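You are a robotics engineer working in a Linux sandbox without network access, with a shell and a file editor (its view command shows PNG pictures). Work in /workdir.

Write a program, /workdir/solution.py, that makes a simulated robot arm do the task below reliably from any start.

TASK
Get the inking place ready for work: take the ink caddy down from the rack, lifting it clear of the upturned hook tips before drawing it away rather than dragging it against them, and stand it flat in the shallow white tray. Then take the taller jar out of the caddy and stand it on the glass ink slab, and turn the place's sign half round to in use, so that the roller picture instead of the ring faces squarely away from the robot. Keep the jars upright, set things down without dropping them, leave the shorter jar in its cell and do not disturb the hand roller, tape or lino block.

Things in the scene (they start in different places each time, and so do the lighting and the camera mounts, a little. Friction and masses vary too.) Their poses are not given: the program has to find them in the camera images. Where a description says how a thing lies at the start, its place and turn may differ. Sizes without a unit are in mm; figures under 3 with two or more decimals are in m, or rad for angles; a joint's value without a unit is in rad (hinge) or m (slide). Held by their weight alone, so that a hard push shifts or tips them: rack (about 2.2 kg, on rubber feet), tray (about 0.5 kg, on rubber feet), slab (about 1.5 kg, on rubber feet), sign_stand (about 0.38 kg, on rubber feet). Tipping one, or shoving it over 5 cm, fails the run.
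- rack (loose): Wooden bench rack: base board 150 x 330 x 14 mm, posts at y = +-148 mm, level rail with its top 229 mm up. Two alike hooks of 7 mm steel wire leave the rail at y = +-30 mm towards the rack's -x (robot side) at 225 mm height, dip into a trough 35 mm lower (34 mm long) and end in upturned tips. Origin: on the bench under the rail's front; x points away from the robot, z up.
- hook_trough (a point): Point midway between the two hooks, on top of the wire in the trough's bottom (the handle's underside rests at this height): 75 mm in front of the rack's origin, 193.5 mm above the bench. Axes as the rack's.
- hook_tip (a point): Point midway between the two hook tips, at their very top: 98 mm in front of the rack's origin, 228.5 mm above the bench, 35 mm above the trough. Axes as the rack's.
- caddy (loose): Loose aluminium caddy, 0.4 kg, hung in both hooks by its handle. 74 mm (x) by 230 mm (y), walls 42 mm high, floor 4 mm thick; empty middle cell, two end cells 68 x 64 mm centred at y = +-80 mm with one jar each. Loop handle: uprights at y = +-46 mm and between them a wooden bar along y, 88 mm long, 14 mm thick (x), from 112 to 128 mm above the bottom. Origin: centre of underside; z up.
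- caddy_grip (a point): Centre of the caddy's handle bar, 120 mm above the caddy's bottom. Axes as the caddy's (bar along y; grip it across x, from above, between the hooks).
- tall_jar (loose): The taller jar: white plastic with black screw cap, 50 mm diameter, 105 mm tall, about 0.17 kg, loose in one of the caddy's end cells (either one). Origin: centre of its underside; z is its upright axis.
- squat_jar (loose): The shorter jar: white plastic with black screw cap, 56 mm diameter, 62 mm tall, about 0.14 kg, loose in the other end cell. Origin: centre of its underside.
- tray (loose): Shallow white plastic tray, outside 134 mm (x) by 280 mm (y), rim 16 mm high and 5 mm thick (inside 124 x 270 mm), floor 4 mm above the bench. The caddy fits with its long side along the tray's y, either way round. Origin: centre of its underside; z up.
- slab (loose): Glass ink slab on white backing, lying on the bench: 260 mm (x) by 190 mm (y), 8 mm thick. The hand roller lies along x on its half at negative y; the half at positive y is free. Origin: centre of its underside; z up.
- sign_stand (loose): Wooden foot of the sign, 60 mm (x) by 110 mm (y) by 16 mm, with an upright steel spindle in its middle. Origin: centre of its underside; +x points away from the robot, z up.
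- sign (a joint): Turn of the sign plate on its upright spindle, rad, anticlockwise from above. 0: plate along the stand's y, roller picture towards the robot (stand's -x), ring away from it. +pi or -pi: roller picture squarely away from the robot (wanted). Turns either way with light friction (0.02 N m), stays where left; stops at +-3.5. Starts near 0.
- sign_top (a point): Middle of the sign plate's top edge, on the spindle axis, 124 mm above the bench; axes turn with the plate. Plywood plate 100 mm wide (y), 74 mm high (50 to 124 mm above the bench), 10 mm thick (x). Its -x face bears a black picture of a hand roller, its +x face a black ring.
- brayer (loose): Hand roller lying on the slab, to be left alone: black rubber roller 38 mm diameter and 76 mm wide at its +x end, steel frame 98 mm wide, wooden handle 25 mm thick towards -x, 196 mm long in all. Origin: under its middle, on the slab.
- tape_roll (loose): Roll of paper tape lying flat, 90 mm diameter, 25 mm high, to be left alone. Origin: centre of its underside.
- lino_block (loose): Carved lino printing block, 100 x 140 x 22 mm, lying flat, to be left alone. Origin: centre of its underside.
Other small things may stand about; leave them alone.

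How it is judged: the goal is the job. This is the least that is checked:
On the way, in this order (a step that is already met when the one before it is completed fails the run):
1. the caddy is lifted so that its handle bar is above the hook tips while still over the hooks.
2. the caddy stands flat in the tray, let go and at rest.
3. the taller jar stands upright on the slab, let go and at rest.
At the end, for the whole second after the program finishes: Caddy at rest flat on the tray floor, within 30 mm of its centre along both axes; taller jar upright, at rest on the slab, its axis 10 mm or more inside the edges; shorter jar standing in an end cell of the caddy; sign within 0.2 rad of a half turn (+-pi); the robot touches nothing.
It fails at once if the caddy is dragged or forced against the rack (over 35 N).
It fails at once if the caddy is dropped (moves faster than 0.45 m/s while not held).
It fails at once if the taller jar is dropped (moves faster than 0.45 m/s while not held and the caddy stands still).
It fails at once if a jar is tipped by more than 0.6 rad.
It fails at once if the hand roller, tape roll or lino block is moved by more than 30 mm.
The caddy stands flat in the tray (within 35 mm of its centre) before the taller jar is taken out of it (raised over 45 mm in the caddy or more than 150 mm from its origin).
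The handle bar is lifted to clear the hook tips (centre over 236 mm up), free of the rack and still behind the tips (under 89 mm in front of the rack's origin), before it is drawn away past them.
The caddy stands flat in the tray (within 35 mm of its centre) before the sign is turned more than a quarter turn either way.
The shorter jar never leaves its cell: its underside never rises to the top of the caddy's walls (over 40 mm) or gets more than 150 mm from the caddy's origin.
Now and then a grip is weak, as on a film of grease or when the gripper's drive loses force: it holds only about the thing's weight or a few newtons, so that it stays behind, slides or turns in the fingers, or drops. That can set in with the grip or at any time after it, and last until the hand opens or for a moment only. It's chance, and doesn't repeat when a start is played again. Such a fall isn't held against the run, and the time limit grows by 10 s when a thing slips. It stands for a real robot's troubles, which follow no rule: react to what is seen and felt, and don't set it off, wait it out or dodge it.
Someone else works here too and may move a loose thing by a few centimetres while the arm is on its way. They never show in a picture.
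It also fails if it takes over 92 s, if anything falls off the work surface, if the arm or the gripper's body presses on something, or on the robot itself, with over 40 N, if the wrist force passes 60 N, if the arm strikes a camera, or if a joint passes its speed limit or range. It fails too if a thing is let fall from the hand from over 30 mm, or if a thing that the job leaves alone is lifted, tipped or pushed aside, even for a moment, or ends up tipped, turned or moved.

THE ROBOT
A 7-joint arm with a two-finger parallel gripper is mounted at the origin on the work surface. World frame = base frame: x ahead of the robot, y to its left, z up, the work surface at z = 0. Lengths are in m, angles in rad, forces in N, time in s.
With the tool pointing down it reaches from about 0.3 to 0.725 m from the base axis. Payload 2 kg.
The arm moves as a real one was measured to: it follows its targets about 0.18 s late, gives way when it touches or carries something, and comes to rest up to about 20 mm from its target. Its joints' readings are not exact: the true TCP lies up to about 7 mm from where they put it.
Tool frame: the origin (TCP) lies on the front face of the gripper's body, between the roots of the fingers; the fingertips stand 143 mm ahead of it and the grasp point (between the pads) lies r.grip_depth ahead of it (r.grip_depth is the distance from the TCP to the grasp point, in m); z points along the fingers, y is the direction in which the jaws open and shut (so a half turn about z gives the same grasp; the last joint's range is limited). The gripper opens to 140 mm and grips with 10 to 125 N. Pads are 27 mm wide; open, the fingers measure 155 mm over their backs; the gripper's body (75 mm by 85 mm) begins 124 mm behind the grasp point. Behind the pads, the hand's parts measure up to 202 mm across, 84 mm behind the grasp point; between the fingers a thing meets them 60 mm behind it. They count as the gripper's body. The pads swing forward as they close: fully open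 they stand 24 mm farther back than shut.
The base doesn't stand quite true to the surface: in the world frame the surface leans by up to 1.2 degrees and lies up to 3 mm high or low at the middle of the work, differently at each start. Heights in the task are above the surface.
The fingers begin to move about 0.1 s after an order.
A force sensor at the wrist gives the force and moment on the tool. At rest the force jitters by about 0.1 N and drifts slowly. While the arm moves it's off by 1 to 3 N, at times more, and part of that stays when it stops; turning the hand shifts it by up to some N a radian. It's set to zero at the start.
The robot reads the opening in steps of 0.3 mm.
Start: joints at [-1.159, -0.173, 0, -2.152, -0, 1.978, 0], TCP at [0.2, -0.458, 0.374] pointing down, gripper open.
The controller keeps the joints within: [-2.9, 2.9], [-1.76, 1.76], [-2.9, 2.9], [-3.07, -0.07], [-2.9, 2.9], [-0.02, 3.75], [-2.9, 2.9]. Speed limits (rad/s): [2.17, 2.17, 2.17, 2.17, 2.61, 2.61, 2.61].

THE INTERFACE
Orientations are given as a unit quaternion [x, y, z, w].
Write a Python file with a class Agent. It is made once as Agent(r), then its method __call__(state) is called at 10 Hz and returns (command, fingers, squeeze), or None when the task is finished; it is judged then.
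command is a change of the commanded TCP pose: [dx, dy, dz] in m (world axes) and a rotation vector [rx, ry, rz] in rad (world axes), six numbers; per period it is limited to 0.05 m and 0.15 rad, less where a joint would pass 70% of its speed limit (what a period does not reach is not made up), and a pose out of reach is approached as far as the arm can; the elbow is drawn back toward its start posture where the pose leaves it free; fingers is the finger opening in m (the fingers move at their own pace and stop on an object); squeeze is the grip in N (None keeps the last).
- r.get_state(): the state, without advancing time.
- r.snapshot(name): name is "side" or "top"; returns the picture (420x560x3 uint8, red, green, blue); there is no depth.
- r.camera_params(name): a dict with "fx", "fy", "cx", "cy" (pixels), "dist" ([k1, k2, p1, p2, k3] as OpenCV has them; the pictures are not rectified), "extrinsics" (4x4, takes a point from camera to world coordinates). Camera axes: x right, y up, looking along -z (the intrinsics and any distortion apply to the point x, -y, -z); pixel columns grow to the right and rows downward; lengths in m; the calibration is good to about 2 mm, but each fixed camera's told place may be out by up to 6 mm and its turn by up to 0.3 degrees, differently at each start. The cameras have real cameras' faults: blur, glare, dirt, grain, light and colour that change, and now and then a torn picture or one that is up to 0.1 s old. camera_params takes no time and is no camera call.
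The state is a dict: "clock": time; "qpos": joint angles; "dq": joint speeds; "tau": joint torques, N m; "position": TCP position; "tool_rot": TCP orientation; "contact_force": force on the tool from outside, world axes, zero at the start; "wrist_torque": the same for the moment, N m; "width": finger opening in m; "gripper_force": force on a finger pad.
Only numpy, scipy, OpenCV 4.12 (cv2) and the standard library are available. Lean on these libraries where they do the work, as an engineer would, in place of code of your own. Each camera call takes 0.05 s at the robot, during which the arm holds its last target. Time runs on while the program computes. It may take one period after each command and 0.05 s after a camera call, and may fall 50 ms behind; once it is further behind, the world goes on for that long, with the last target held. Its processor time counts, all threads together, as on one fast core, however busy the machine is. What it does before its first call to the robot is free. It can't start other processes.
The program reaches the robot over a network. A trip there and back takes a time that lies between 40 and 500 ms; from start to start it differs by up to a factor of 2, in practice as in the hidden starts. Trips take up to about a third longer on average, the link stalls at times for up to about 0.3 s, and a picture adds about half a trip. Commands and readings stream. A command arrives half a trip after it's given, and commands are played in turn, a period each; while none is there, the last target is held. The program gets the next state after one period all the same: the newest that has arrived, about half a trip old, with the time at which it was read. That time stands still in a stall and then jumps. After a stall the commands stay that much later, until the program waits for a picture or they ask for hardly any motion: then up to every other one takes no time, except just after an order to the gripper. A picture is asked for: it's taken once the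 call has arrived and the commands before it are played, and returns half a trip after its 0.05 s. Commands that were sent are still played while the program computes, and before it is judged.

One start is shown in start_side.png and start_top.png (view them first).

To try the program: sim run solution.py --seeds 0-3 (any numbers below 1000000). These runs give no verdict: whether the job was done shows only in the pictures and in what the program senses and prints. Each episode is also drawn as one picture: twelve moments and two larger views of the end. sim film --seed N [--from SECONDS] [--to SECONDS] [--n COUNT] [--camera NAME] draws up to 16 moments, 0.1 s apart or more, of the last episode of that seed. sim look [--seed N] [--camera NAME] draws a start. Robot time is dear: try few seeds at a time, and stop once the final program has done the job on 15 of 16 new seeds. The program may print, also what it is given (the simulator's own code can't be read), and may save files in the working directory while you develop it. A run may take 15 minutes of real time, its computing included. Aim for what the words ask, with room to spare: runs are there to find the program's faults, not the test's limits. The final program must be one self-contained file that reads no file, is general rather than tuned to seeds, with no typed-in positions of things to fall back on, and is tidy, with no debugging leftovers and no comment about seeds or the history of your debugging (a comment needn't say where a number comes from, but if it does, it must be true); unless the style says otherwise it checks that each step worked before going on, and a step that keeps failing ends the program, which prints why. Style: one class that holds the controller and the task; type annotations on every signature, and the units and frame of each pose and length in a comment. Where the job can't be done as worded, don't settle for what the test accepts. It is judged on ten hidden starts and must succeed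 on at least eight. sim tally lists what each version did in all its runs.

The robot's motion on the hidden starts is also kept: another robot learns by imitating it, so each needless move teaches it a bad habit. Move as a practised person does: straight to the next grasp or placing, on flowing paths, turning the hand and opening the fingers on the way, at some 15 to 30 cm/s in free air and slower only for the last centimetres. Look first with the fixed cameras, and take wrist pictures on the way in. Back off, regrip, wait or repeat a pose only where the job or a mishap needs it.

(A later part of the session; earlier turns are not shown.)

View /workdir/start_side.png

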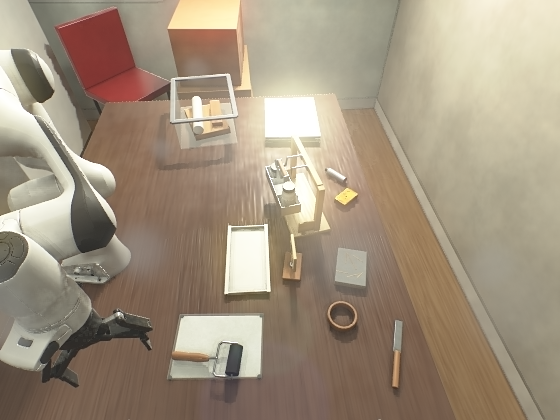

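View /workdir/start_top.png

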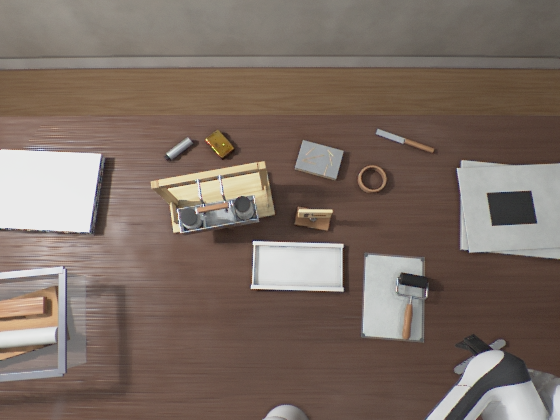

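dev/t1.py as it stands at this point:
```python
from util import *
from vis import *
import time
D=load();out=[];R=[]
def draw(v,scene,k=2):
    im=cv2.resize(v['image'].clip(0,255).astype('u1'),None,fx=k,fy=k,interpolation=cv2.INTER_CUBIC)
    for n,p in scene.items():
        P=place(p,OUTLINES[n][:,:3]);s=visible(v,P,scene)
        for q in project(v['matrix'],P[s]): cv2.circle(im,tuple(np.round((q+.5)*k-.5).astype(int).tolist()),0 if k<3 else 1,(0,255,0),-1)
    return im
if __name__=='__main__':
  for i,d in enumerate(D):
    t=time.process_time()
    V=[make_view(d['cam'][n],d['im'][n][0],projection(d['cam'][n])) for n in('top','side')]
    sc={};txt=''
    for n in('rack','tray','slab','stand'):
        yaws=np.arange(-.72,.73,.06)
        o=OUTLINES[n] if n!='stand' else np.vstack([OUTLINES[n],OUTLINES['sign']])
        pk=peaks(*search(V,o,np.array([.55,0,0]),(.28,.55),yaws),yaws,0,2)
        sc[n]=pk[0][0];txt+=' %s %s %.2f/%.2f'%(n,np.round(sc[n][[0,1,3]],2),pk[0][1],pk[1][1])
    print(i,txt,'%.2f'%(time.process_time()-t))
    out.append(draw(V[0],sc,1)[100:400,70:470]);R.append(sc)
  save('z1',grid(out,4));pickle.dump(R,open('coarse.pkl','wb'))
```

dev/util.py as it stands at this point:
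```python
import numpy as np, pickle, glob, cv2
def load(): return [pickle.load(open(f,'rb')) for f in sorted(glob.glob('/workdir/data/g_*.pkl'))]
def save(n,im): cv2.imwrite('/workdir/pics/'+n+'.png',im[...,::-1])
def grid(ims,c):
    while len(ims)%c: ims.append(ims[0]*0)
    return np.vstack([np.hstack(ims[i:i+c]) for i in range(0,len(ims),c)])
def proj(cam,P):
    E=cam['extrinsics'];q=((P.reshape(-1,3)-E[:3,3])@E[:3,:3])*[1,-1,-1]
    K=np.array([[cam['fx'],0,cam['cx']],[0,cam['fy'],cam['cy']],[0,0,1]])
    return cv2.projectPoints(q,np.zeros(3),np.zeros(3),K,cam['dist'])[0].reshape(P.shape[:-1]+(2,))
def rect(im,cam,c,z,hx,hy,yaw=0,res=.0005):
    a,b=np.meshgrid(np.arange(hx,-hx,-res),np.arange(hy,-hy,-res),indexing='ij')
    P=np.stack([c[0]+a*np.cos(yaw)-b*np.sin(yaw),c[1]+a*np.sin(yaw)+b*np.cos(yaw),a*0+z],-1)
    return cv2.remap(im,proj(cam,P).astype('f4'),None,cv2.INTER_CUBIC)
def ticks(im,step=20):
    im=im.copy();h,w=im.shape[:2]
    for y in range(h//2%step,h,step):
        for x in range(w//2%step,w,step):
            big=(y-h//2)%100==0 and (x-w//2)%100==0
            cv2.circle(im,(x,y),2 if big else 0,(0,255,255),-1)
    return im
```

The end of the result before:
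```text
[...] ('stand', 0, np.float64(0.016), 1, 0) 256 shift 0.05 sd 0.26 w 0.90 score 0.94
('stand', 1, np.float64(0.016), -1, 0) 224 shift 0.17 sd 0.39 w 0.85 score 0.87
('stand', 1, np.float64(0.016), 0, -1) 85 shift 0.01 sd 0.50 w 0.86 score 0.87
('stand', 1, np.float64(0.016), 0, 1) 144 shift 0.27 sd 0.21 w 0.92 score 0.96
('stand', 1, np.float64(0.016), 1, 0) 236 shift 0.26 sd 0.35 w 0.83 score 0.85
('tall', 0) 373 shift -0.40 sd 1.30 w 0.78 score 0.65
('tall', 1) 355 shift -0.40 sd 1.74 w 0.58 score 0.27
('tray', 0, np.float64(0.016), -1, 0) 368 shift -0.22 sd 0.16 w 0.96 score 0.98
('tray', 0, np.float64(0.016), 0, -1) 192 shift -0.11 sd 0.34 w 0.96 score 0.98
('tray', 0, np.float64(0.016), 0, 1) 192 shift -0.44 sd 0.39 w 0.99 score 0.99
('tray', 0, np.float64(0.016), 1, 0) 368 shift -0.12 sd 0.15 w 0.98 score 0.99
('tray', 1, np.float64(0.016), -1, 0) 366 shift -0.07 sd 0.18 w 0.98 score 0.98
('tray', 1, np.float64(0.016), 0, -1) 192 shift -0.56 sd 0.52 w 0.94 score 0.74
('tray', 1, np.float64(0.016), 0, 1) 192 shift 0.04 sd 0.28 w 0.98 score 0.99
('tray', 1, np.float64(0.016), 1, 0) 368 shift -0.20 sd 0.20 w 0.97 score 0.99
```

```bash
cd /workdir/dev; cat > t3.py <<'E'
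from t1 import *
A=pickle.load(open('all.pkl','rb'))
def rc(v,pose,c,z,hx,hy,res=.0005):
    a,b=np.meshgrid(np.arange(hx,-hx,-res),np.arange(hy,-hy,-res),indexing='ij')
    return cv2.remap(v['image'],project(v['matrix'],place(pose,np.stack([a+c[0],b+c[1],a*0+z],-1))).astype('f4'),None,cv2.INTER_CUBIC)
def avg(n,cam,c,z,f=lambda s:1): return ticks(np.mean([rc(V[cam],sc[n],c,z,.1,.2) for V,sc,s in A if f(s)],0).clip(0,255).astype('u1'))
save('z1',grid([avg(*a) for a in [('rack',0,(0,0),.229),('rack',1,(0,0),.229),('rack',0,(0,0),.014),('rack',1,(0,0),.014),('caddy',0,(0,0),.109,lambda s:s>0),('caddy',0,(0,0),.109,lambda s:s<0),('caddy',1,(0,0),.109,lambda s:s>0),('caddy',1,(0,0),.109,lambda s:s<0)]],2))
save('z2',grid([draw(V[c],sc,5)[int(q[1]*5)-130:int(q[1]*5)+170,int(q[0]*5)-250:int(q[0]*5)+250] for V,sc,s in A[:8] for c in (0,1) for q in [project(V[c]['matrix'],place(sc['caddy'],[0,0,.08]))]],4))
E
python3 t3.py
```

View /workdir/pics/z1.png

View /workdir/pics/z2.png

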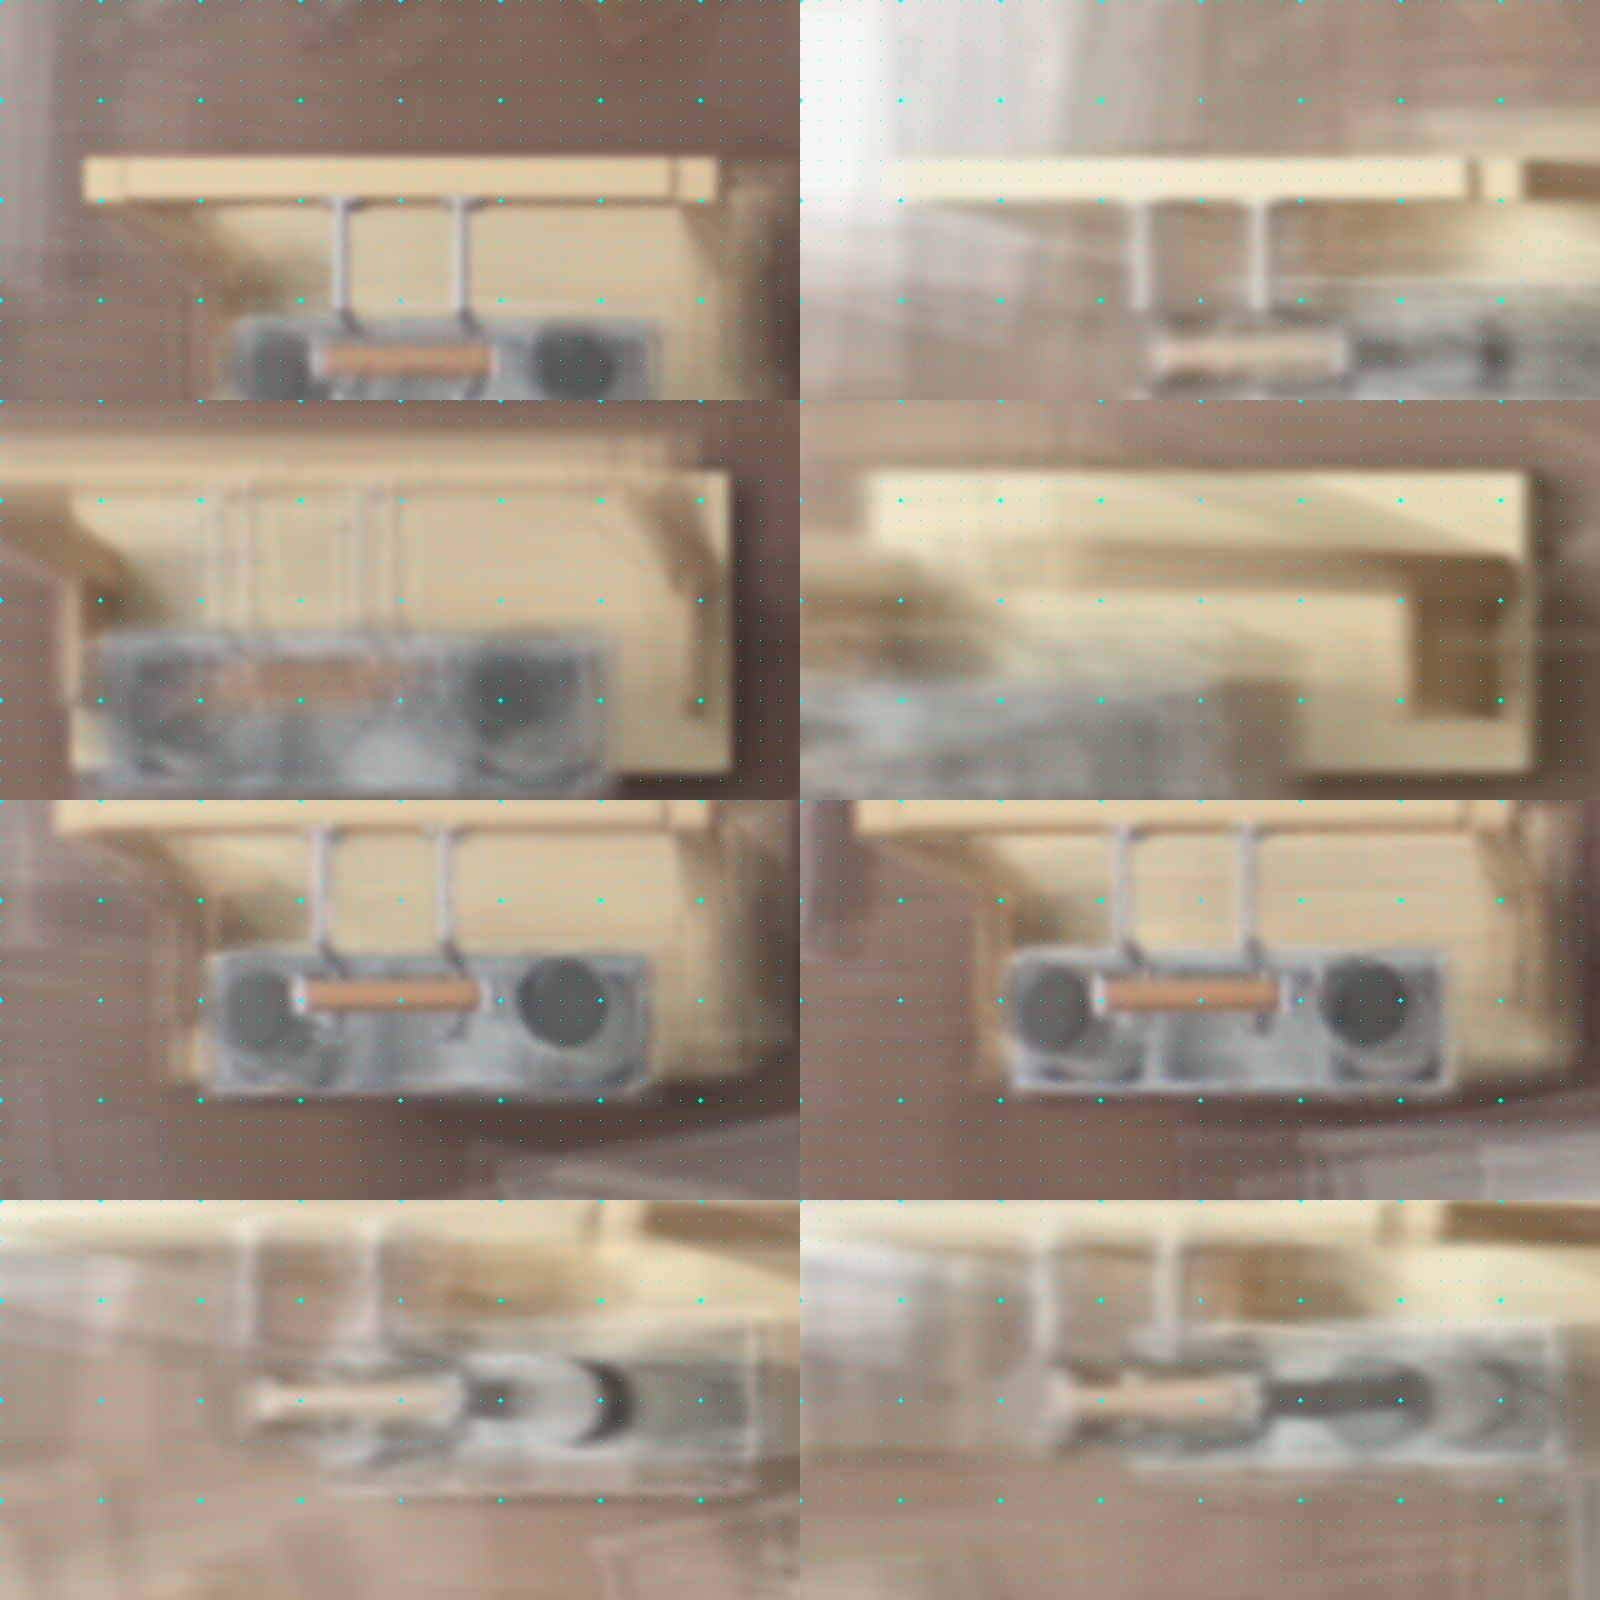

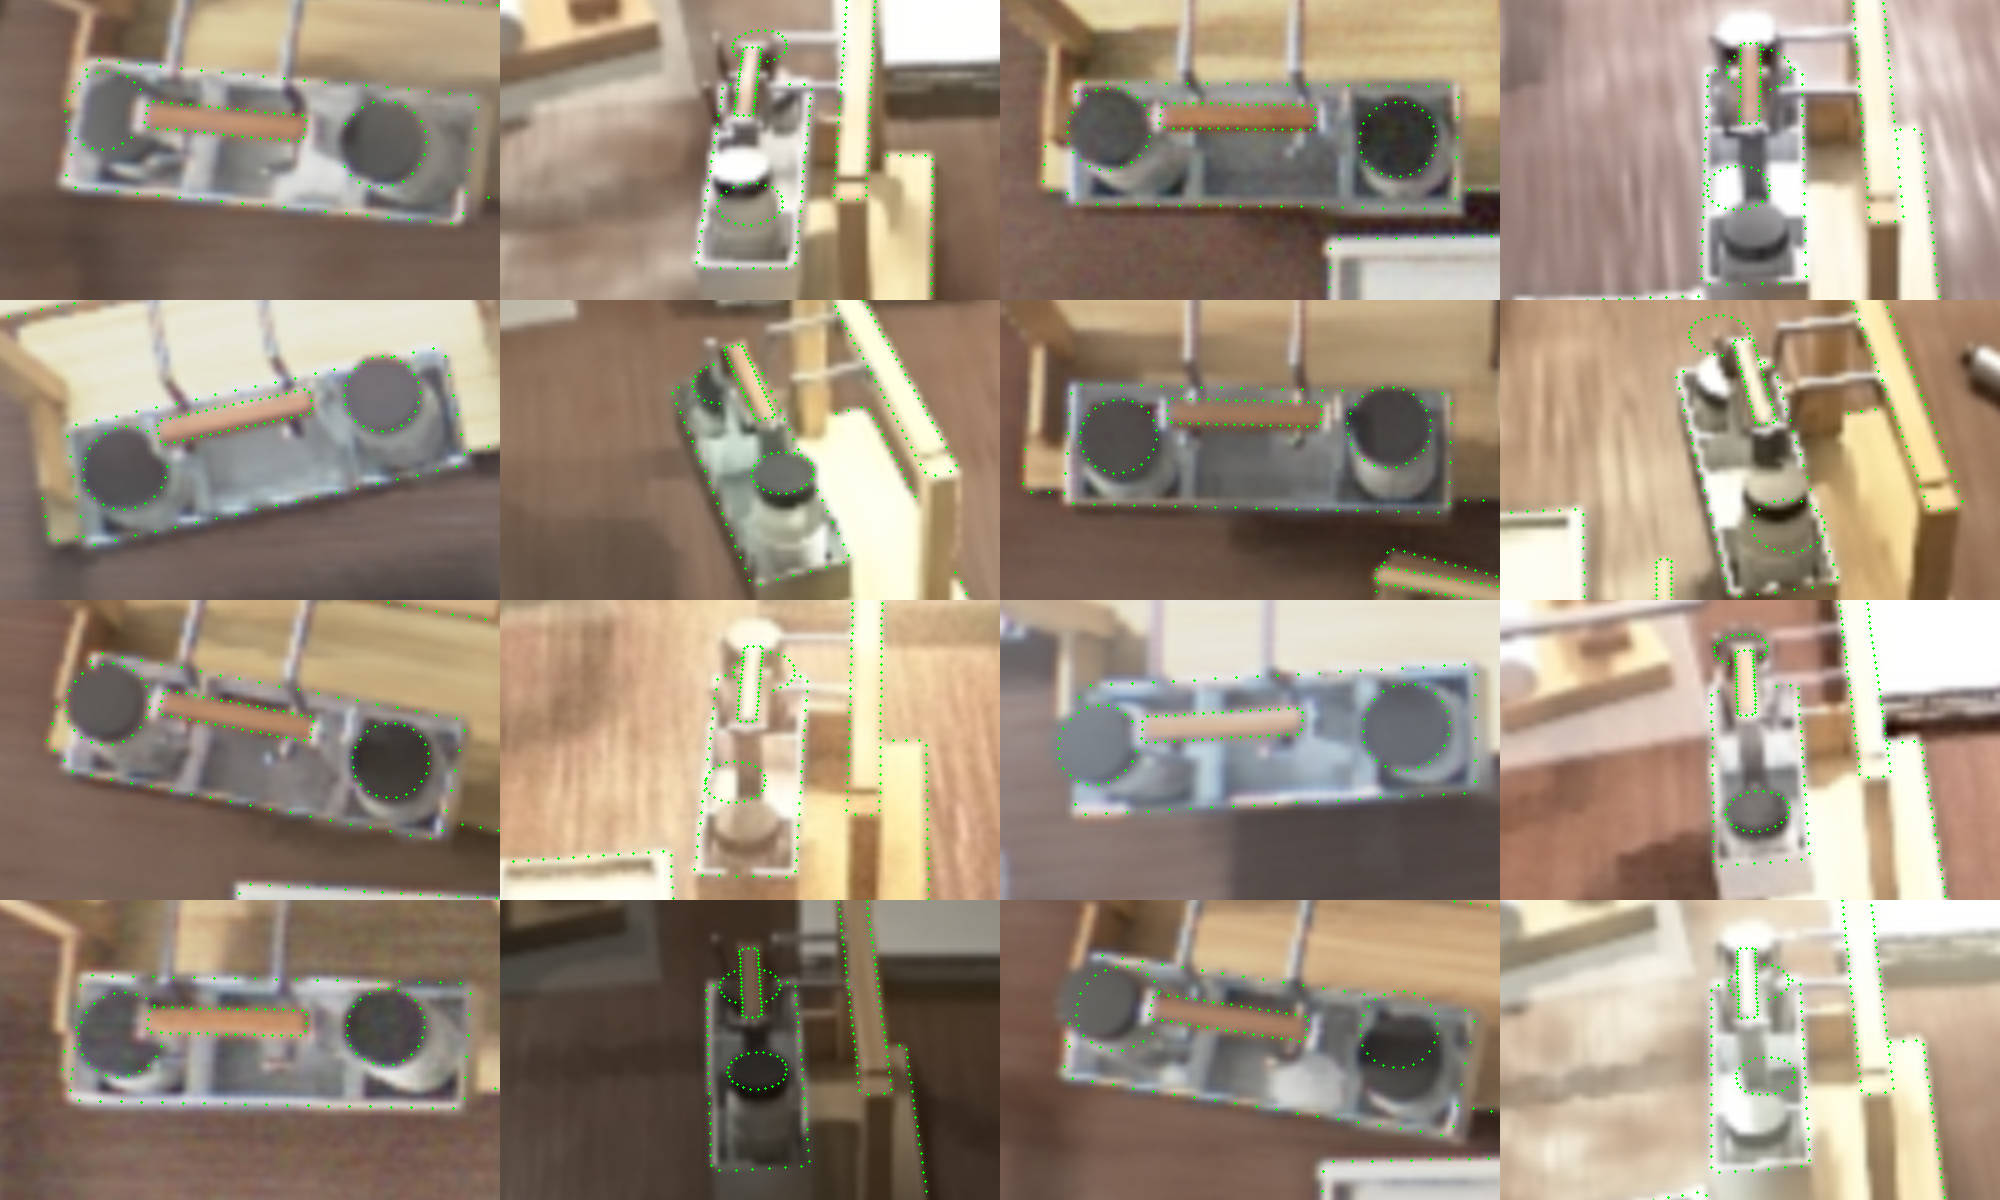

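```bash
cd /workdir; cat > dev/ident.py <<'E'
import numpy as np, pickle, time
from scipy.spatial.transform import Rotation as R
class Agent:
    def __init__(s,r):
        s.r=r;s.g=None;s.log=[];s.pics=[]
    def mv(s,p,yaw,T,w,hold=8):
        p0,y0=s.p.copy(),s.y;n=int(T*10)
        for k in range(1,n+1+hold):
            u=min(k/n,1);u=u**3*(10-15*u+6*u*u)
            q=p0+(np.array(p)-p0)*u;y=y0+(yaw-y0)*u
            c=np.r_[q-s.p,0,0,y-s.y];s.p,s.y=q,y
            s.log.append((s.st,q,y,w))
            yield c,w,40
    def pic(s): s.pics.append((s.st,{n:s.r.snapshot(n) for n in('top','side')}))
    def run(s):
        s.p=s.st['position'].copy();s.y=-1.159;h=-np.pi/2
        s.pic()
        yield from s.mv([.5,.33,.42],h,3.5,.05);s.pic()
        yield from s.mv([.5,.33,.40],h,.6,.05)
        yield from s.mv([.51,.33,.40],h,.5,.05)
        yield from s.mv([.51,.325,.40],h,.5,.05)
        yield from s.mv([.44,0,.27],h,1.8,.08);s.pic()
        yield from s.mv([.44,0,.22],h,1,.08);s.pic()
        yield from s.mv([.60,.03,.32],h,1.4,.04);s.pic()
        yield from s.mv([.60,.03,.32],-h,3.4,.01);s.pic()
        pickle.dump((s.log,s.pics,{n:s.r.camera_params(n) for n in('top','side')}),open('data/ident.pkl','wb'))
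    def __call__(s,st):
        s.st=st;s.g=s.g or s.run()
        return next(s.g,None)
E
sim run dev/ident.py --seeds 0-0; cd dev; cat > t4.py <<'E'
from util import *
from scipy.spatial.transform import Rotation as R
np.set_printoptions(precision=1,suppress=True,linewidth=200)
L,P,C=pickle.load(open('../data/ident.pkl','rb'))
for k,(s,q,y,w) in enumerate(L):
    e=(R.from_quat(s['tool_rot'])*(R.from_euler('z',y)*R.from_euler('x',np.pi)).inv()).as_rotvec()
    if k%2==0:print(k,'%.2f'%s['clock'],q*1000,(s['position']-q)*1000,e*1000,s['contact_force'],'%.1f %.1f'%(s['width']*1000,s['gripper_force']))
save('z1',grid([p[1][n] for p in P[1:] for n in('top','side')],4))
E
python3 t4.py
```

View /workdir/pics/z1.png

```text
seed 0: ran (22.39 s)
  peaks (forces smoothed over 0.04 s; joint_speed as a share of its limit): {'wrist_N': 1.26, 'joint_speed': 0.57}
seed 0 drawn, picture: /workdir/pics/film_17_0.png
1 run
0 0.00 [ 200.  -457.6  372.7] [-0.1 -0.2 -0. ] [2.9 1.3 0.1] [0. 0. 0.] 139.9 0.0
2 0.46 [ 201.6 -453.4  373. ] [-1.7 -4.3 -0.3] [2.9 1.3 2.3] [-0.  -0.1  0.1] 139.9 0.0
4 0.67 [ 206.9 -439.5  373.8] [ -7.  -18.3  -1.1] [3.  1.3 9.6] [-0.1  0.  -0.1] 92.7 0.0
6 0.87 [ 217.3 -412.2  375.5] [-16.3 -44.2  -4.1] [ 5.6  2.7 27. ] [-0.4 -0.5 -0.1] 50.3 0.0
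8 1.06 [ 233.3 -370.2  378. ] [-25.5 -77.3  -9.2] [10.2  7.  50.4] [-0.5 -0.1 -0.4] 49.9 0.0
10 1.27 [ 254.7 -314.   381.4] [ -32.5 -107.3  -11.2] [ 7.6  9.9 67.3] [-0.7 -0.5 -0.2] 49.9 0.0
12 1.47 [ 280.8 -245.6  385.5] [ -38.4 -132.2  -10.9] [ 9.1  8.3 82.1] [-0.1 -0.6 -0.5] 49.9 0.0
14 1.67 [ 310.3 -168.   390.1] [ -42.9 -150.3  -10.2] [13.   7.2 94.5] [ 0.5 -1.1 -0. ] 49.9 0.0
16 1.86 [341.9 -85.  395.1] [ -46.9 -163.4  -10. ] [ 15.    7.2 105.1] [ 1.3 -1.5 -0.5] 49.9 0.0
18 2.07 [374.   -0.9 400.1] [ -48.  -161.7   -9.6] [ 11.3   7.  107.4] [ 0.3 -0.9 -0.7] 49.9 0.0
20 2.27 [404.8  79.9 405. ] [ -51.1 -156.5  -12. ] [  0.8   2.5 104.8] [-0.2  1.3  0.9] 49.9 0.0
22 2.47 [432.7 153.4 409.4] [ -56.4 -146.6  -14.7] [-17.6  -5.   95. ] [-0.   0.9 -0.2] 49.9 0.0
24 2.65 [456.6 216.  413.2] [ -61.  -137.2  -11.9] [-38.4 -12.1  86.2] [0.3 0.3 0.2] 49.9 0.0
26 2.87 [475.3 265.2 416.1] [ -54.9 -107.2  -10.2] [-31.8 -12.9  66.9] [ 0.3 -0.2  0.4] 49.9 0.0
28 3.06 [488.5 299.8 418.2] [-46.5 -85.5  -9.8] [-39.7 -12.6  55.2] [0.9 0.8 1. ] 49.9 0.0
30 3.27 [496.3 320.2 419.4] [-34.3 -57.1  -6.8] [-40.8 -16.6  43. ] [0.5 0.6 0.8] 49.9 0.0
32 3.47 [499.5 328.7 419.9] [-20.  -30.3  -4.4] [-18.9 -23.9  32. ] [0.1 1.  0.2] 49.9 0.0
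34 3.67 [500. 330. 420.] [ -9.6 -11.   -5.4] [  0.2 -11.9  22.4] [ 0.1  0.5 -0.3] 49.9 0.0
36 3.87 [500. 330. 420.] [-4.4 -2.5 -6.6] [ 8.8 -1.  18. ] [ 0.4  0.2 -0.4] 49.9 0.0
38 4.07 [500. 330. 420.] [-2.4 -1.1 -6.4] [ 5.5 -1.8 16.8] [0.  0.4 0.4] 49.9 0.0
40 4.27 [500. 330. 420.] [-0.9 -0.8 -7. ] [ 0.3 -4.6 14.9] [ 0.5 -0.1 -0.1] 49.9 0.0
42 4.47 [500. 330. 420.] [ 0.5 -0.8 -8. ] [-5.  -6.9 12.7] [ 0.1  0.3 -0.7] 49.9 0.0
44 5.01 [500.  330.  415.8] [ 2.3 -0.  -5. ] [-9.9 -8.8  7.4] [ 0.1 -0.  -0.3] 49.9 0.0
46 5.21 [500.  330.  404.2] [ 2.7 -0.3  6.2] [-9.8 -7.7  5. ] [-0.1 -0.4 -0.3] 49.9 0.0
48 5.40 [500. 330. 400.] [ 2.7 -0.1  8.7] [-11.5  -5.2   2.4] [-0.1  0.4 -0.3] 49.9 0.0
50 5.61 [500. 330. 400.] [ 0.9 -0.9  2.5] [-18.5   3.8   0.1] [ 0.1  0.4 -0. ] 49.9 0.0
52 5.81 [500. 330. 400.] [ 0.5 -1.1 -1.8] [-21.4   7.3  -2.6] [ 0.4  0.3 -0.4] 49.9 0.0
54 6.01 [500. 330. 400.] [ 0.7 -0.8 -2.9] [-21.7   7.9  -5.4] [0.3 0.3 0.1] 49.9 0.0
56 6.21 [500. 330. 400.] [ 0.9 -0.5 -3.7] [-22.2   8.3  -7.9] [ 0.2  0.1 -0.3] 49.9 0.0
58 6.40 [503.2 330.  400. ] [-2.1 -0.3 -4.5] [-22.7   8.6 -10.1] [ 0.3  0.1 -0.3] 49.9 0.0
60 6.61 [509.4 330.  400. ] [-8.1 -0.2 -5.2] [-23.5   8.6 -12.4] [ 0.2  0.3 -0.3] 49.9 0.0
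62 6.80 [510. 330. 400.] [-7.1 -1.7 -5.6] [-25.3   6.1 -15. ] [-0.3  0.2 -0.2] 49.9 0.0
64 7.00 [510. 330. 400.] [-4.8 -4.2 -5.7] [-26.6   3.8 -16.4] [ 0.   0.3 -0.1] 49.9 0.0
66 7.20 [510. 330. 400.] [-4.2 -4.4 -5.5] [-26.3   3.4 -16.6] [-0.   0.4 -0.2] 49.9 0.0
68 7.40 [510. 330. 400.] [-4.3 -3.9 -5.6] [-26.4   3.5 -16.4] [ 0.1  0.1 -0.1] 49.9 0.0
70 7.61 [510.  329.7 400. ] [-4.2 -3.5 -5.7] [-26.4   3.8 -16.3] [ 0.3  0.2 -0.3] 49.9 0.0
72 7.81 [510.  326.6 400. ] [-4.1 -0.4 -5.8] [-26.3   4.  -16.4] [ 0.5  0.2 -0.4] 49.9 0.0
74 8.01 [510. 325. 400.] [-3.7  0.7 -6. ] [-26.3   4.5 -16.1] [ 0.2  0.1 -0.2] 49.9 0.0
76 8.21 [510. 325. 400.] [-2.3 -1.4 -6.2] [-26.    5.4 -16.1] [-0.1  0.3  0.2] 49.9 0.0
78 8.41 [510. 325. 400.] [-1.5 -2.7 -6.4] [-25.8   6.1 -16.5] [-0.  -0.2  0.2] 49.9 0.0
80 8.61 [510. 325. 400.] [-1.7 -2.3 -6.6] [-26.1   6.3 -16.3] [ 0.  -0.2 -0. ] 49.9 0.0
82 8.81 [510. 325. 400.] [-1.8 -2.2 -6.7] [-26.3   6.4 -16.1] [ 0.1 -0.   0.1] 49.9 0.0
84 9.01 [509.2 321.3 398.5] [-1.   1.5 -5.3] [-26.4   6.6 -16.2] [ 0.  -0.   0.1] 49.9 0.0
86 9.21 [504.7 300.2 390.1] [ 3.7 22.4  3. ] [-26.5   6.8 -16.1] [-0.3 -0.2 -0. ] 76.6 0.0
88 9.41 [495.3 256.8 372.7] [15.1 62.1 19.6] [-26.1   7.5 -14.9] [-0.2  0.8  1.2] 80.0 0.0
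90 9.61 [482.2 196.1 348.4] [ 29.5 103.   33.7] [-27.9   9.4 -12. ] [2.  0.6 1.7] 80.0 0.0
92 9.81 [467.8 128.9 321.6] [ 39.1 124.8  42.1] [-31.6  13.  -10.1] [ 0.3  0.7 -0.1] 80.0 0.0
94 10.00 [454.7  68.2 297.3] [ 42.2 122.   43.7] [-31.8  17.9 -12.1] [ 0.4  2.  -1. ] 80.0 0.0
96 10.21 [445.3  24.8 279.9] [34.8 92.2 33.2] [-20.2  25.5 -17.8] [-1.2  0.4 -0.5] 80.0 0.0
98 10.40 [440.8   3.7 271.5] [23.1 56.5 18.3] [ -5.5  29.4 -22.9] [-0.6 -0.2  0.1] 80.0 0.0
100 10.60 [440.   0. 270.] [11.3 20.8  2.9] [ -0.4  29.3 -24. ] [ 0.5 -1.7 -0.3] 80.0 0.0
102 10.81 [440.   0. 270.] [ 5.1  4.5 -4.8] [  2.2  28.6 -23.1] [-0.4 -1.1 -0.1] 80.0 0.0
104 11.01 [440.   0. 270.] [ 4.1  2.9 -5.7] [  2.7  27.6 -21.5] [ 0.2  0.2 -0.2] 80.0 0.0
106 11.19 [440.   0. 270.] [ 4.2  2.9 -5.4] [  1.6  26.9 -20.3] [-0.1  0.3 -0.3] 80.0 0.0
108 11.41 [440.   0. 270.] [ 4.2  2.6 -5.2] [ -0.7  26.4 -19.3] [ 0.  -0.2 -0.5] 80.0 0.0
110 11.92 [440.    0.  267.1] [ 4.1  2.1 -2.2] [ -4.5  26.  -17.8] [ 0.3  0.1 -0.3] 80.0 0.0
112 12.13 [440.    0.  254.1] [ 4.1  2.  10.6] [ -5.1  25.6 -17.4] [ 0.3  0.1 -0.3] 80.0 0.0
114 12.33 [440.    0.  235.9] [ 3.   1.7 25.6] [ -6.   20.8 -16.6] [0.4 0.6 0.8] 80.0 0.0
116 12.53 [440.    0.  222.9] [-0.2  1.5 28.2] [ -6.6  13.1 -15.3] [0.  1.4 0.6] 80.0 0.0
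118 12.73 [440.   0. 220.] [-1.7  1.2 14.5] [ -9.3  11.5 -13.7] [-0.2 -0.3  0.1] 80.0 0.0
120 12.93 [440.   0. 220.] [-1.6  0.9  1.7] [-12.6  15.4 -12.6] [ 0.2 -0.3 -0.6] 80.0 0.0
122 13.13 [440.   0. 220.] [-1.3  0.7 -1.1] [-14.2  17.1 -12. ] [0.4 0.  0.5] 80.0 0.0
124 13.33 [440.   0. 220.] [-1.2  0.5 -1. ] [-15.1  16.6 -11.7] [ 0.2 -0.1 -0. ] 80.0 0.0
126 13.53 [440.   0. 220.] [-1.2  0.4 -1. ] [-15.9  16.6 -11.3] [ 0.1 -0.   0.2] 80.0 0.0
128 14.04 [443.7   0.7 222.3] [-4.9 -0.3 -3.2] [-16.1  16.5 -11.1] [-0.   0.2  0.1] 80.0 0.0
130 14.24 [463.2   4.3 234.5] [-24.3  -3.8 -15.4] [-16.   16.4 -11.2] [0.1 0.  0. ] 49.2 0.0
132 14.44 [498.9  11.  256.8] [-57.4  -9.2 -35.3] [-15.   10.3 -10.5] [-0.7  0.1 -1.8] 40.0 0.0
134 14.64 [541.1  19.  283.2] [-79.7 -13.3 -46.4] [-13.8 -11.1  -7.2] [-0.6 -0.5 -1. ] 40.0 0.0
136 14.84 [576.8  25.7 305.5] [-80.1 -14.  -43.1] [-14.2 -16.8  -2.7] [-1.   0.7 -1.1] 40.0 0.0
138 15.04 [596.3  29.3 317.7] [-58.4 -10.8 -28.9] [-14.8 -17.8   2.6] [-0.7 -0.2  0.5] 40.0 0.0
140 15.23 [600.  30. 320.] [-28.9  -5.8 -13.4] [-15.4 -15.6   7. ] [ 1.4  0.6 -0.1] 40.0 0.0
142 15.44 [600.  30. 320.] [-8.6 -2.6 -5.5] [-16.4 -12.1   9.6] [1.  0.1 0.4] 40.0 0.0
144 15.63 [600.  30. 320.] [-3.4 -1.9 -5.2] [-17.   -9.3  10.2] [ 0.8 -0.1 -0.1] 40.0 0.0
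146 15.85 [600.  30. 320.] [-3.1 -1.7 -5.2] [-17.1  -8.3  10.5] [ 0.5  0.2 -0.1] 40.0 0.0
148 16.03 [600.  30. 320.] [-3.1 -1.5 -5.1] [-17.   -8.3  10.9] [ 0.5  0.2 -0.1] 40.0 0.0
150 16.62 [600.  30. 320.] [-3.1 -1.1 -5.1] [-16.9  -8.3   5.7] [ 0.3  0.2 -0. ] 40.0 0.0
152 16.82 [600.  30. 320.] [-3.1 -1.1 -5.1] [-16.7  -8.6 -30.9] [ 0.4  0.3 -0.2] 10.9 0.0
154 17.02 [600.  30. 320.] [-3.1 -0.5 -5.1] [ -15.9   -9.3 -117.5] [ 0.3 -0.1 -0. ] 9.9 0.0
156 17.22 [600.  30. 320.] [-3.2  0.7 -5.1] [ -14.7  -10.1 -229.2] [ 0.2  0.1 -0.4] 9.9 0.0
158 17.41 [600.  30. 320.] [-3.2  0.7 -5.2] [ -13.1  -10.7 -345.7] [ 0.  -0.2 -0.6] 9.9 0.0
160 17.62 [600.  30. 320.] [-3.1  0.4 -5.1] [ -11.   -11.  -445.5] [ 0.2  1.  -0.5] 9.9 0.0
162 17.82 [600.  30. 320.] [-3.1  0.5 -5.1] [  -8.5  -11.  -534.2] [-0.1 -0.1 -0. ] 9.9 0.0
164 18.02 [600.  30. 320.] [-3.   0.6 -5. ] [  -5.8  -10.6 -598.8] [-1.3  0.7 -0.6] 9.9 0.0
166 18.22 [600.  30. 320.] [-3.   0.7 -4.9] [  -3.1  -10.  -649.6] [-1.6 -1.3 -0.2] 9.9 0.0
168 18.38 [600.  30. 320.] [-3.   0.9 -4.8] [  -0.8   -9.5 -749.3] [-0.2  0.6  1.3] 9.9 0.0
170 18.62 [600.  30. 320.] [-3.   1.3 -4.7] [   1.5   -8.6 -705.4] [-1.5  0.8 -0.1] 9.9 0.0
172 18.81 [600.  30. 320.] [-3.1  1.7 -4.7] [   3.3   -7.9 -707.1] [-0.4  1.3  0.4] 9.9 0.0
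174 19.01 [600.  30. 320.] [-3.1  1.9 -4.6] [   4.7   -7.5 -626.1] [-1.5 -1.4 -0.7] 9.9 0.0
176 19.22 [600.  30. 320.] [-3.1  2.  -4.5] [   5.6   -7.3 -505.4] [-1.7 -0.5  1. ] 9.9 0.0
178 19.42 [600.  30. 320.] [-3.2  2.3 -4.5] [   5.7   -6.9 -389.1] [-1.  -0.9 -0.4] 9.9 0.0
180 19.62 [600.  30. 320.] [-3.3  2.5 -4.6] [   5.4   -6.7 -282.1] [-0.6 -0.7 -0.2] 9.9 0.0
182 19.82 [600.  30. 320.] [-3.4  2.5 -4.6] [   5.    -6.6 -203.1] [-1.3 -1.6  0.2] 9.9 0.0
184 20.01 [600.  30. 320.] [-3.4  2.5 -4.6] [   4.9   -6.6 -167.3] [-0.9 -1.1 -0.1] 9.9 0.0
186 20.22 [600.  30. 320.] [-3.4  2.5 -4.6] [   4.9   -6.6 -157.5] [-0.9 -1.   0.1] 9.9 0.0
188 20.42 [600.  30. 320.] [-3.4  2.5 -4.6] [   4.9   -6.6 -155.8] [-0.8 -1.1  0.1] 9.9 0.0
190 20.62 [600.  30. 320.] [-3.4  2.1 -4.6] [   4.6   -6.6 -155.6] [-0.5 -1.1 -0.2] 9.9 0.0
```

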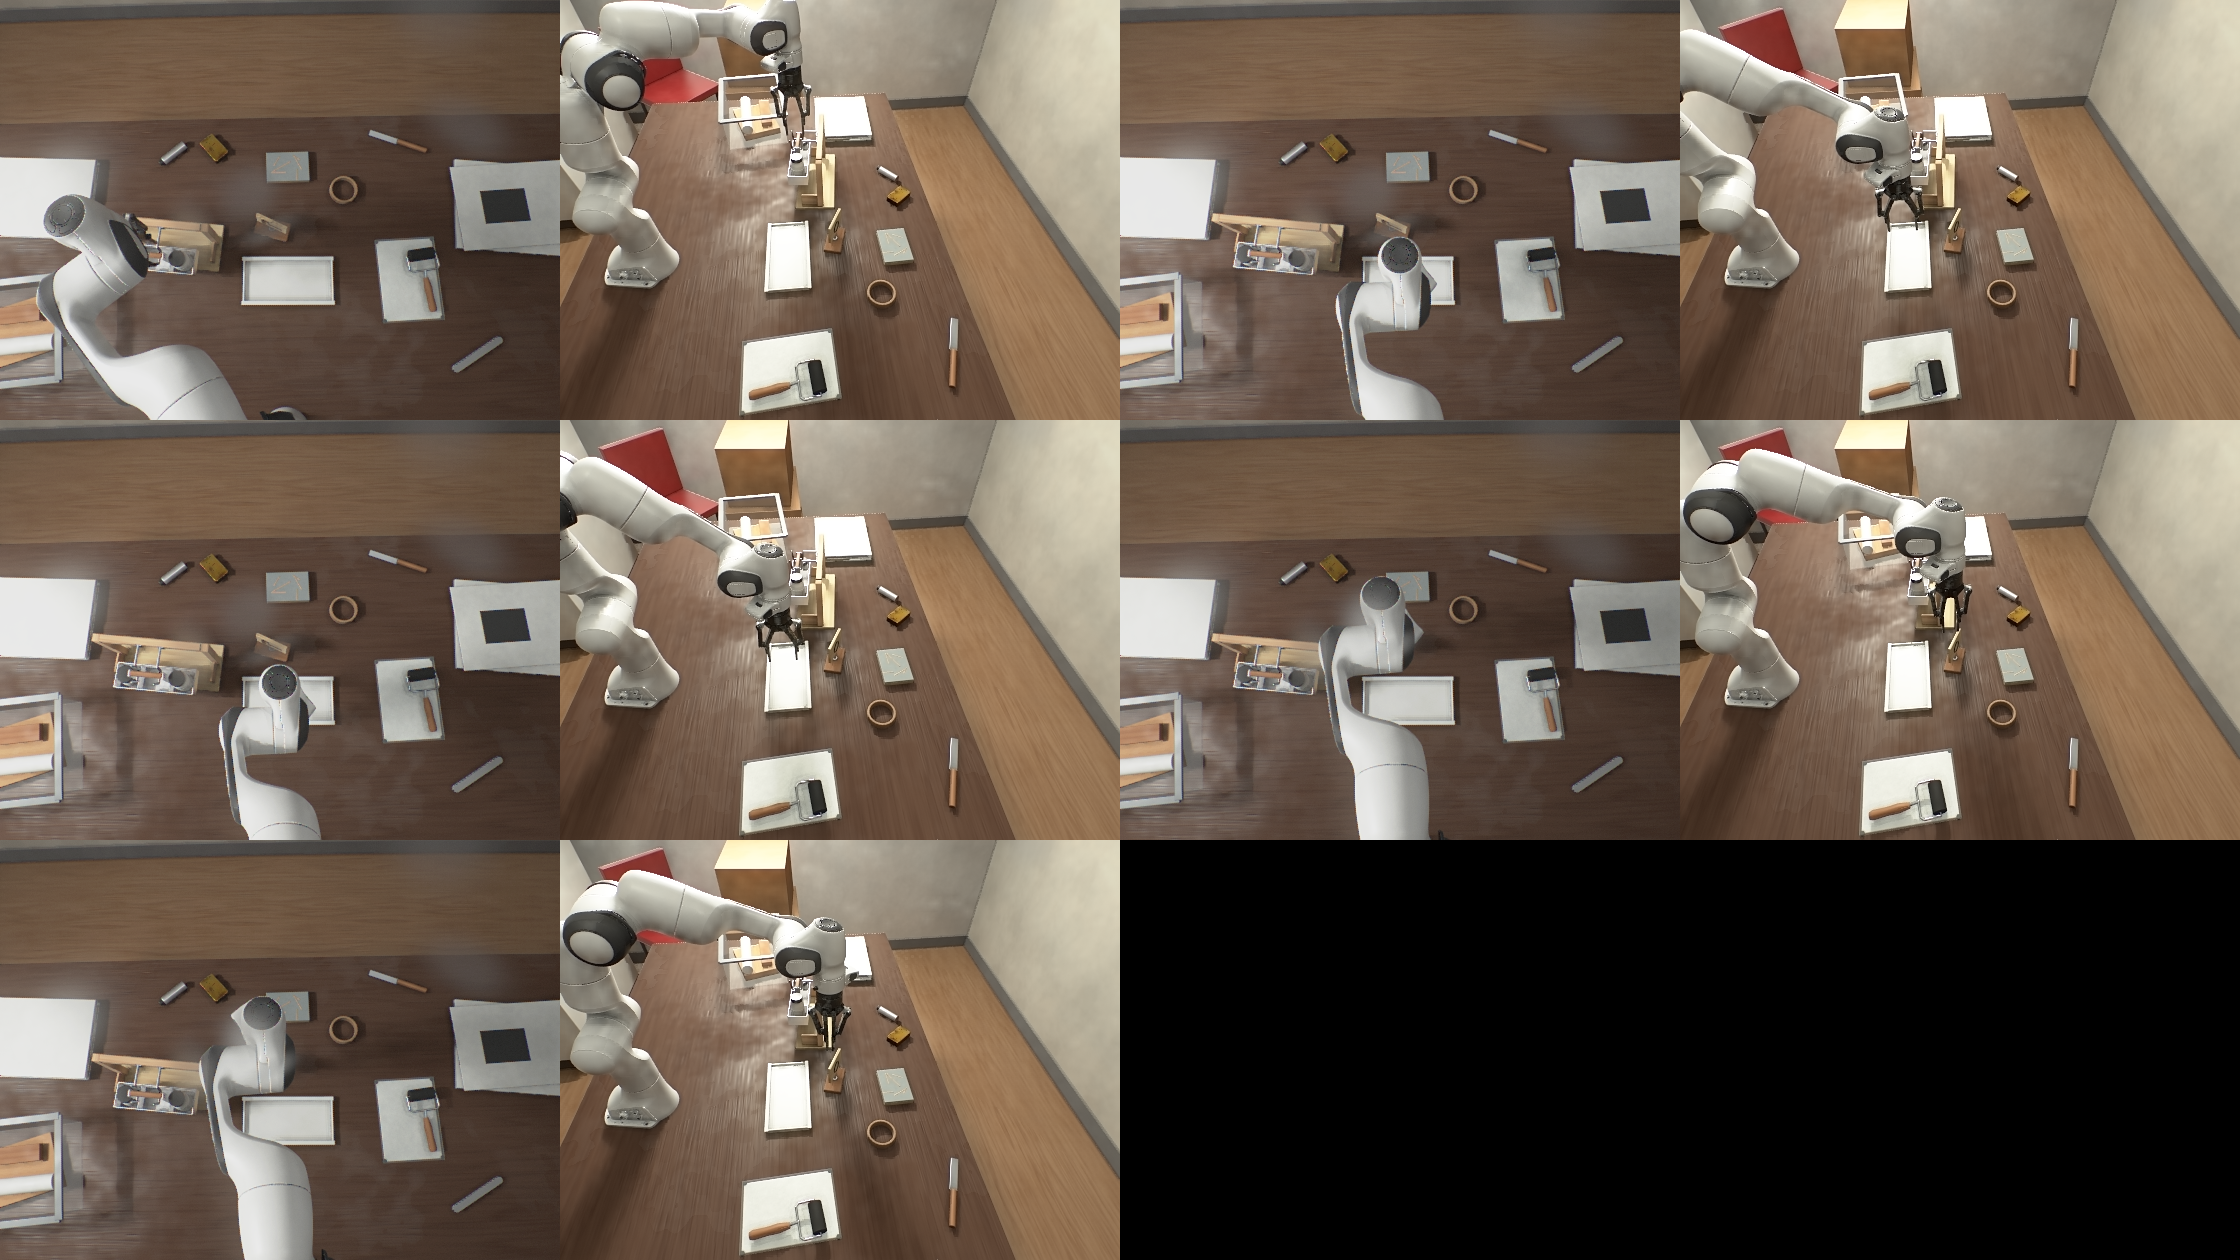

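```bash
cd /workdir/dev; cat > t5.py <<'E'
from t1 import *
np.set_printoptions(precision=4,suppress=True,linewidth=200)
L,P,C=pickle.load(open('../data/ident.pkl','rb'))
A=pickle.load(open('all.pkl','rb'))
def fk(q):
    T=np.eye(4);out=[]
    for t,(a,d,al) in zip(q,[(0,.333,0),(0,0,-1),(0,.316,1),(.0825,0,1),(-.0825,.384,-1),(0,0,1),(.088,0,1)]):
        M=np.eye(4);M[:3,:3]=Rotation.from_euler('XZ',[al*np.pi/2,t]).as_matrix();M[:3,3]=[a,0,0]+M[:3,2]*d
        T=T@M;out.append(T)
    return out
ims=[]
for s,im in P[1:]:
    R=Rotation.from_quat(s['tool_rot']).as_matrix();p=s['position'];T=fk(s['qpos'])[-1]
    print((p-T[:3,3])@T[:3,:3],Rotation.from_matrix(T[:3,:3].T@R).as_rotvec())
    for n in('side','top'):
        v=make_view(C[n],im[n],projection(C[n]))
        # rectify on the plane of the jaws / the plane across the wrist
        if n=='side':
            a,b=np.meshgrid(np.arange(-.05,.2,.0005),np.arange(-.1,.1,.0005),indexing='ij');Q=np.stack([a*0,b,a],-1)
        else:
            a,b=np.meshgrid(np.arange(-.125,.125,.0005),np.arange(-.1,.1,.0005),indexing='ij');Q=np.stack([a,b,a*0-.28],-1)
        ims.append(ticks(cv2.remap(v['image'],project(v['matrix'],Q@R.T+p).astype('f4'),None,cv2.INTER_CUBIC).clip(0,255).astype('u1')))
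save('z1',grid(ims[::2]+ims[1::2],5))
E
python3 t5.py
```

View /workdir/pics/z1.png

```text
[-0.      0.      0.2078] [-0. -0. -0.]
[-0.      0.      0.2078] [ 0. -0. -0.]
[-0.      0.      0.2078] [-0. -0. -0.]
[-0.     -0.      0.2078] [-0. -0.  0.]
[0.     0.     0.2078] [0. 0. 0.]
```

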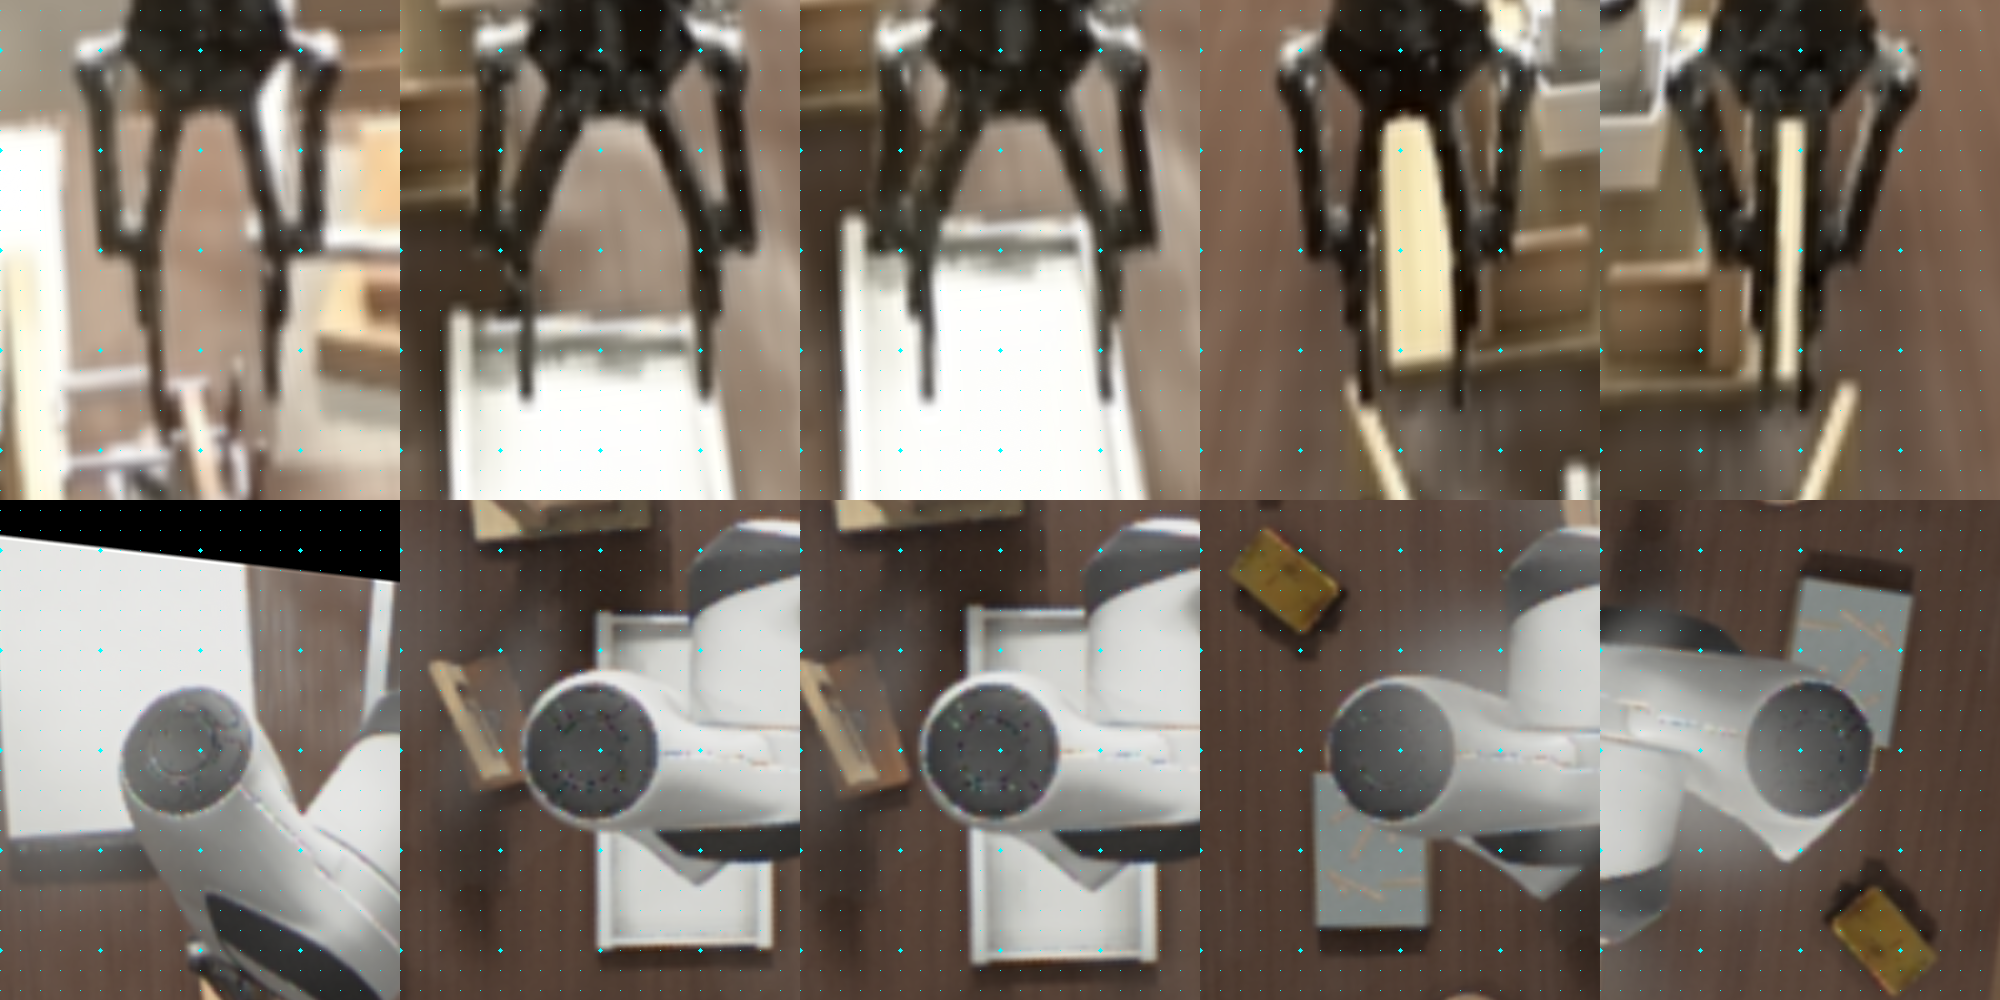

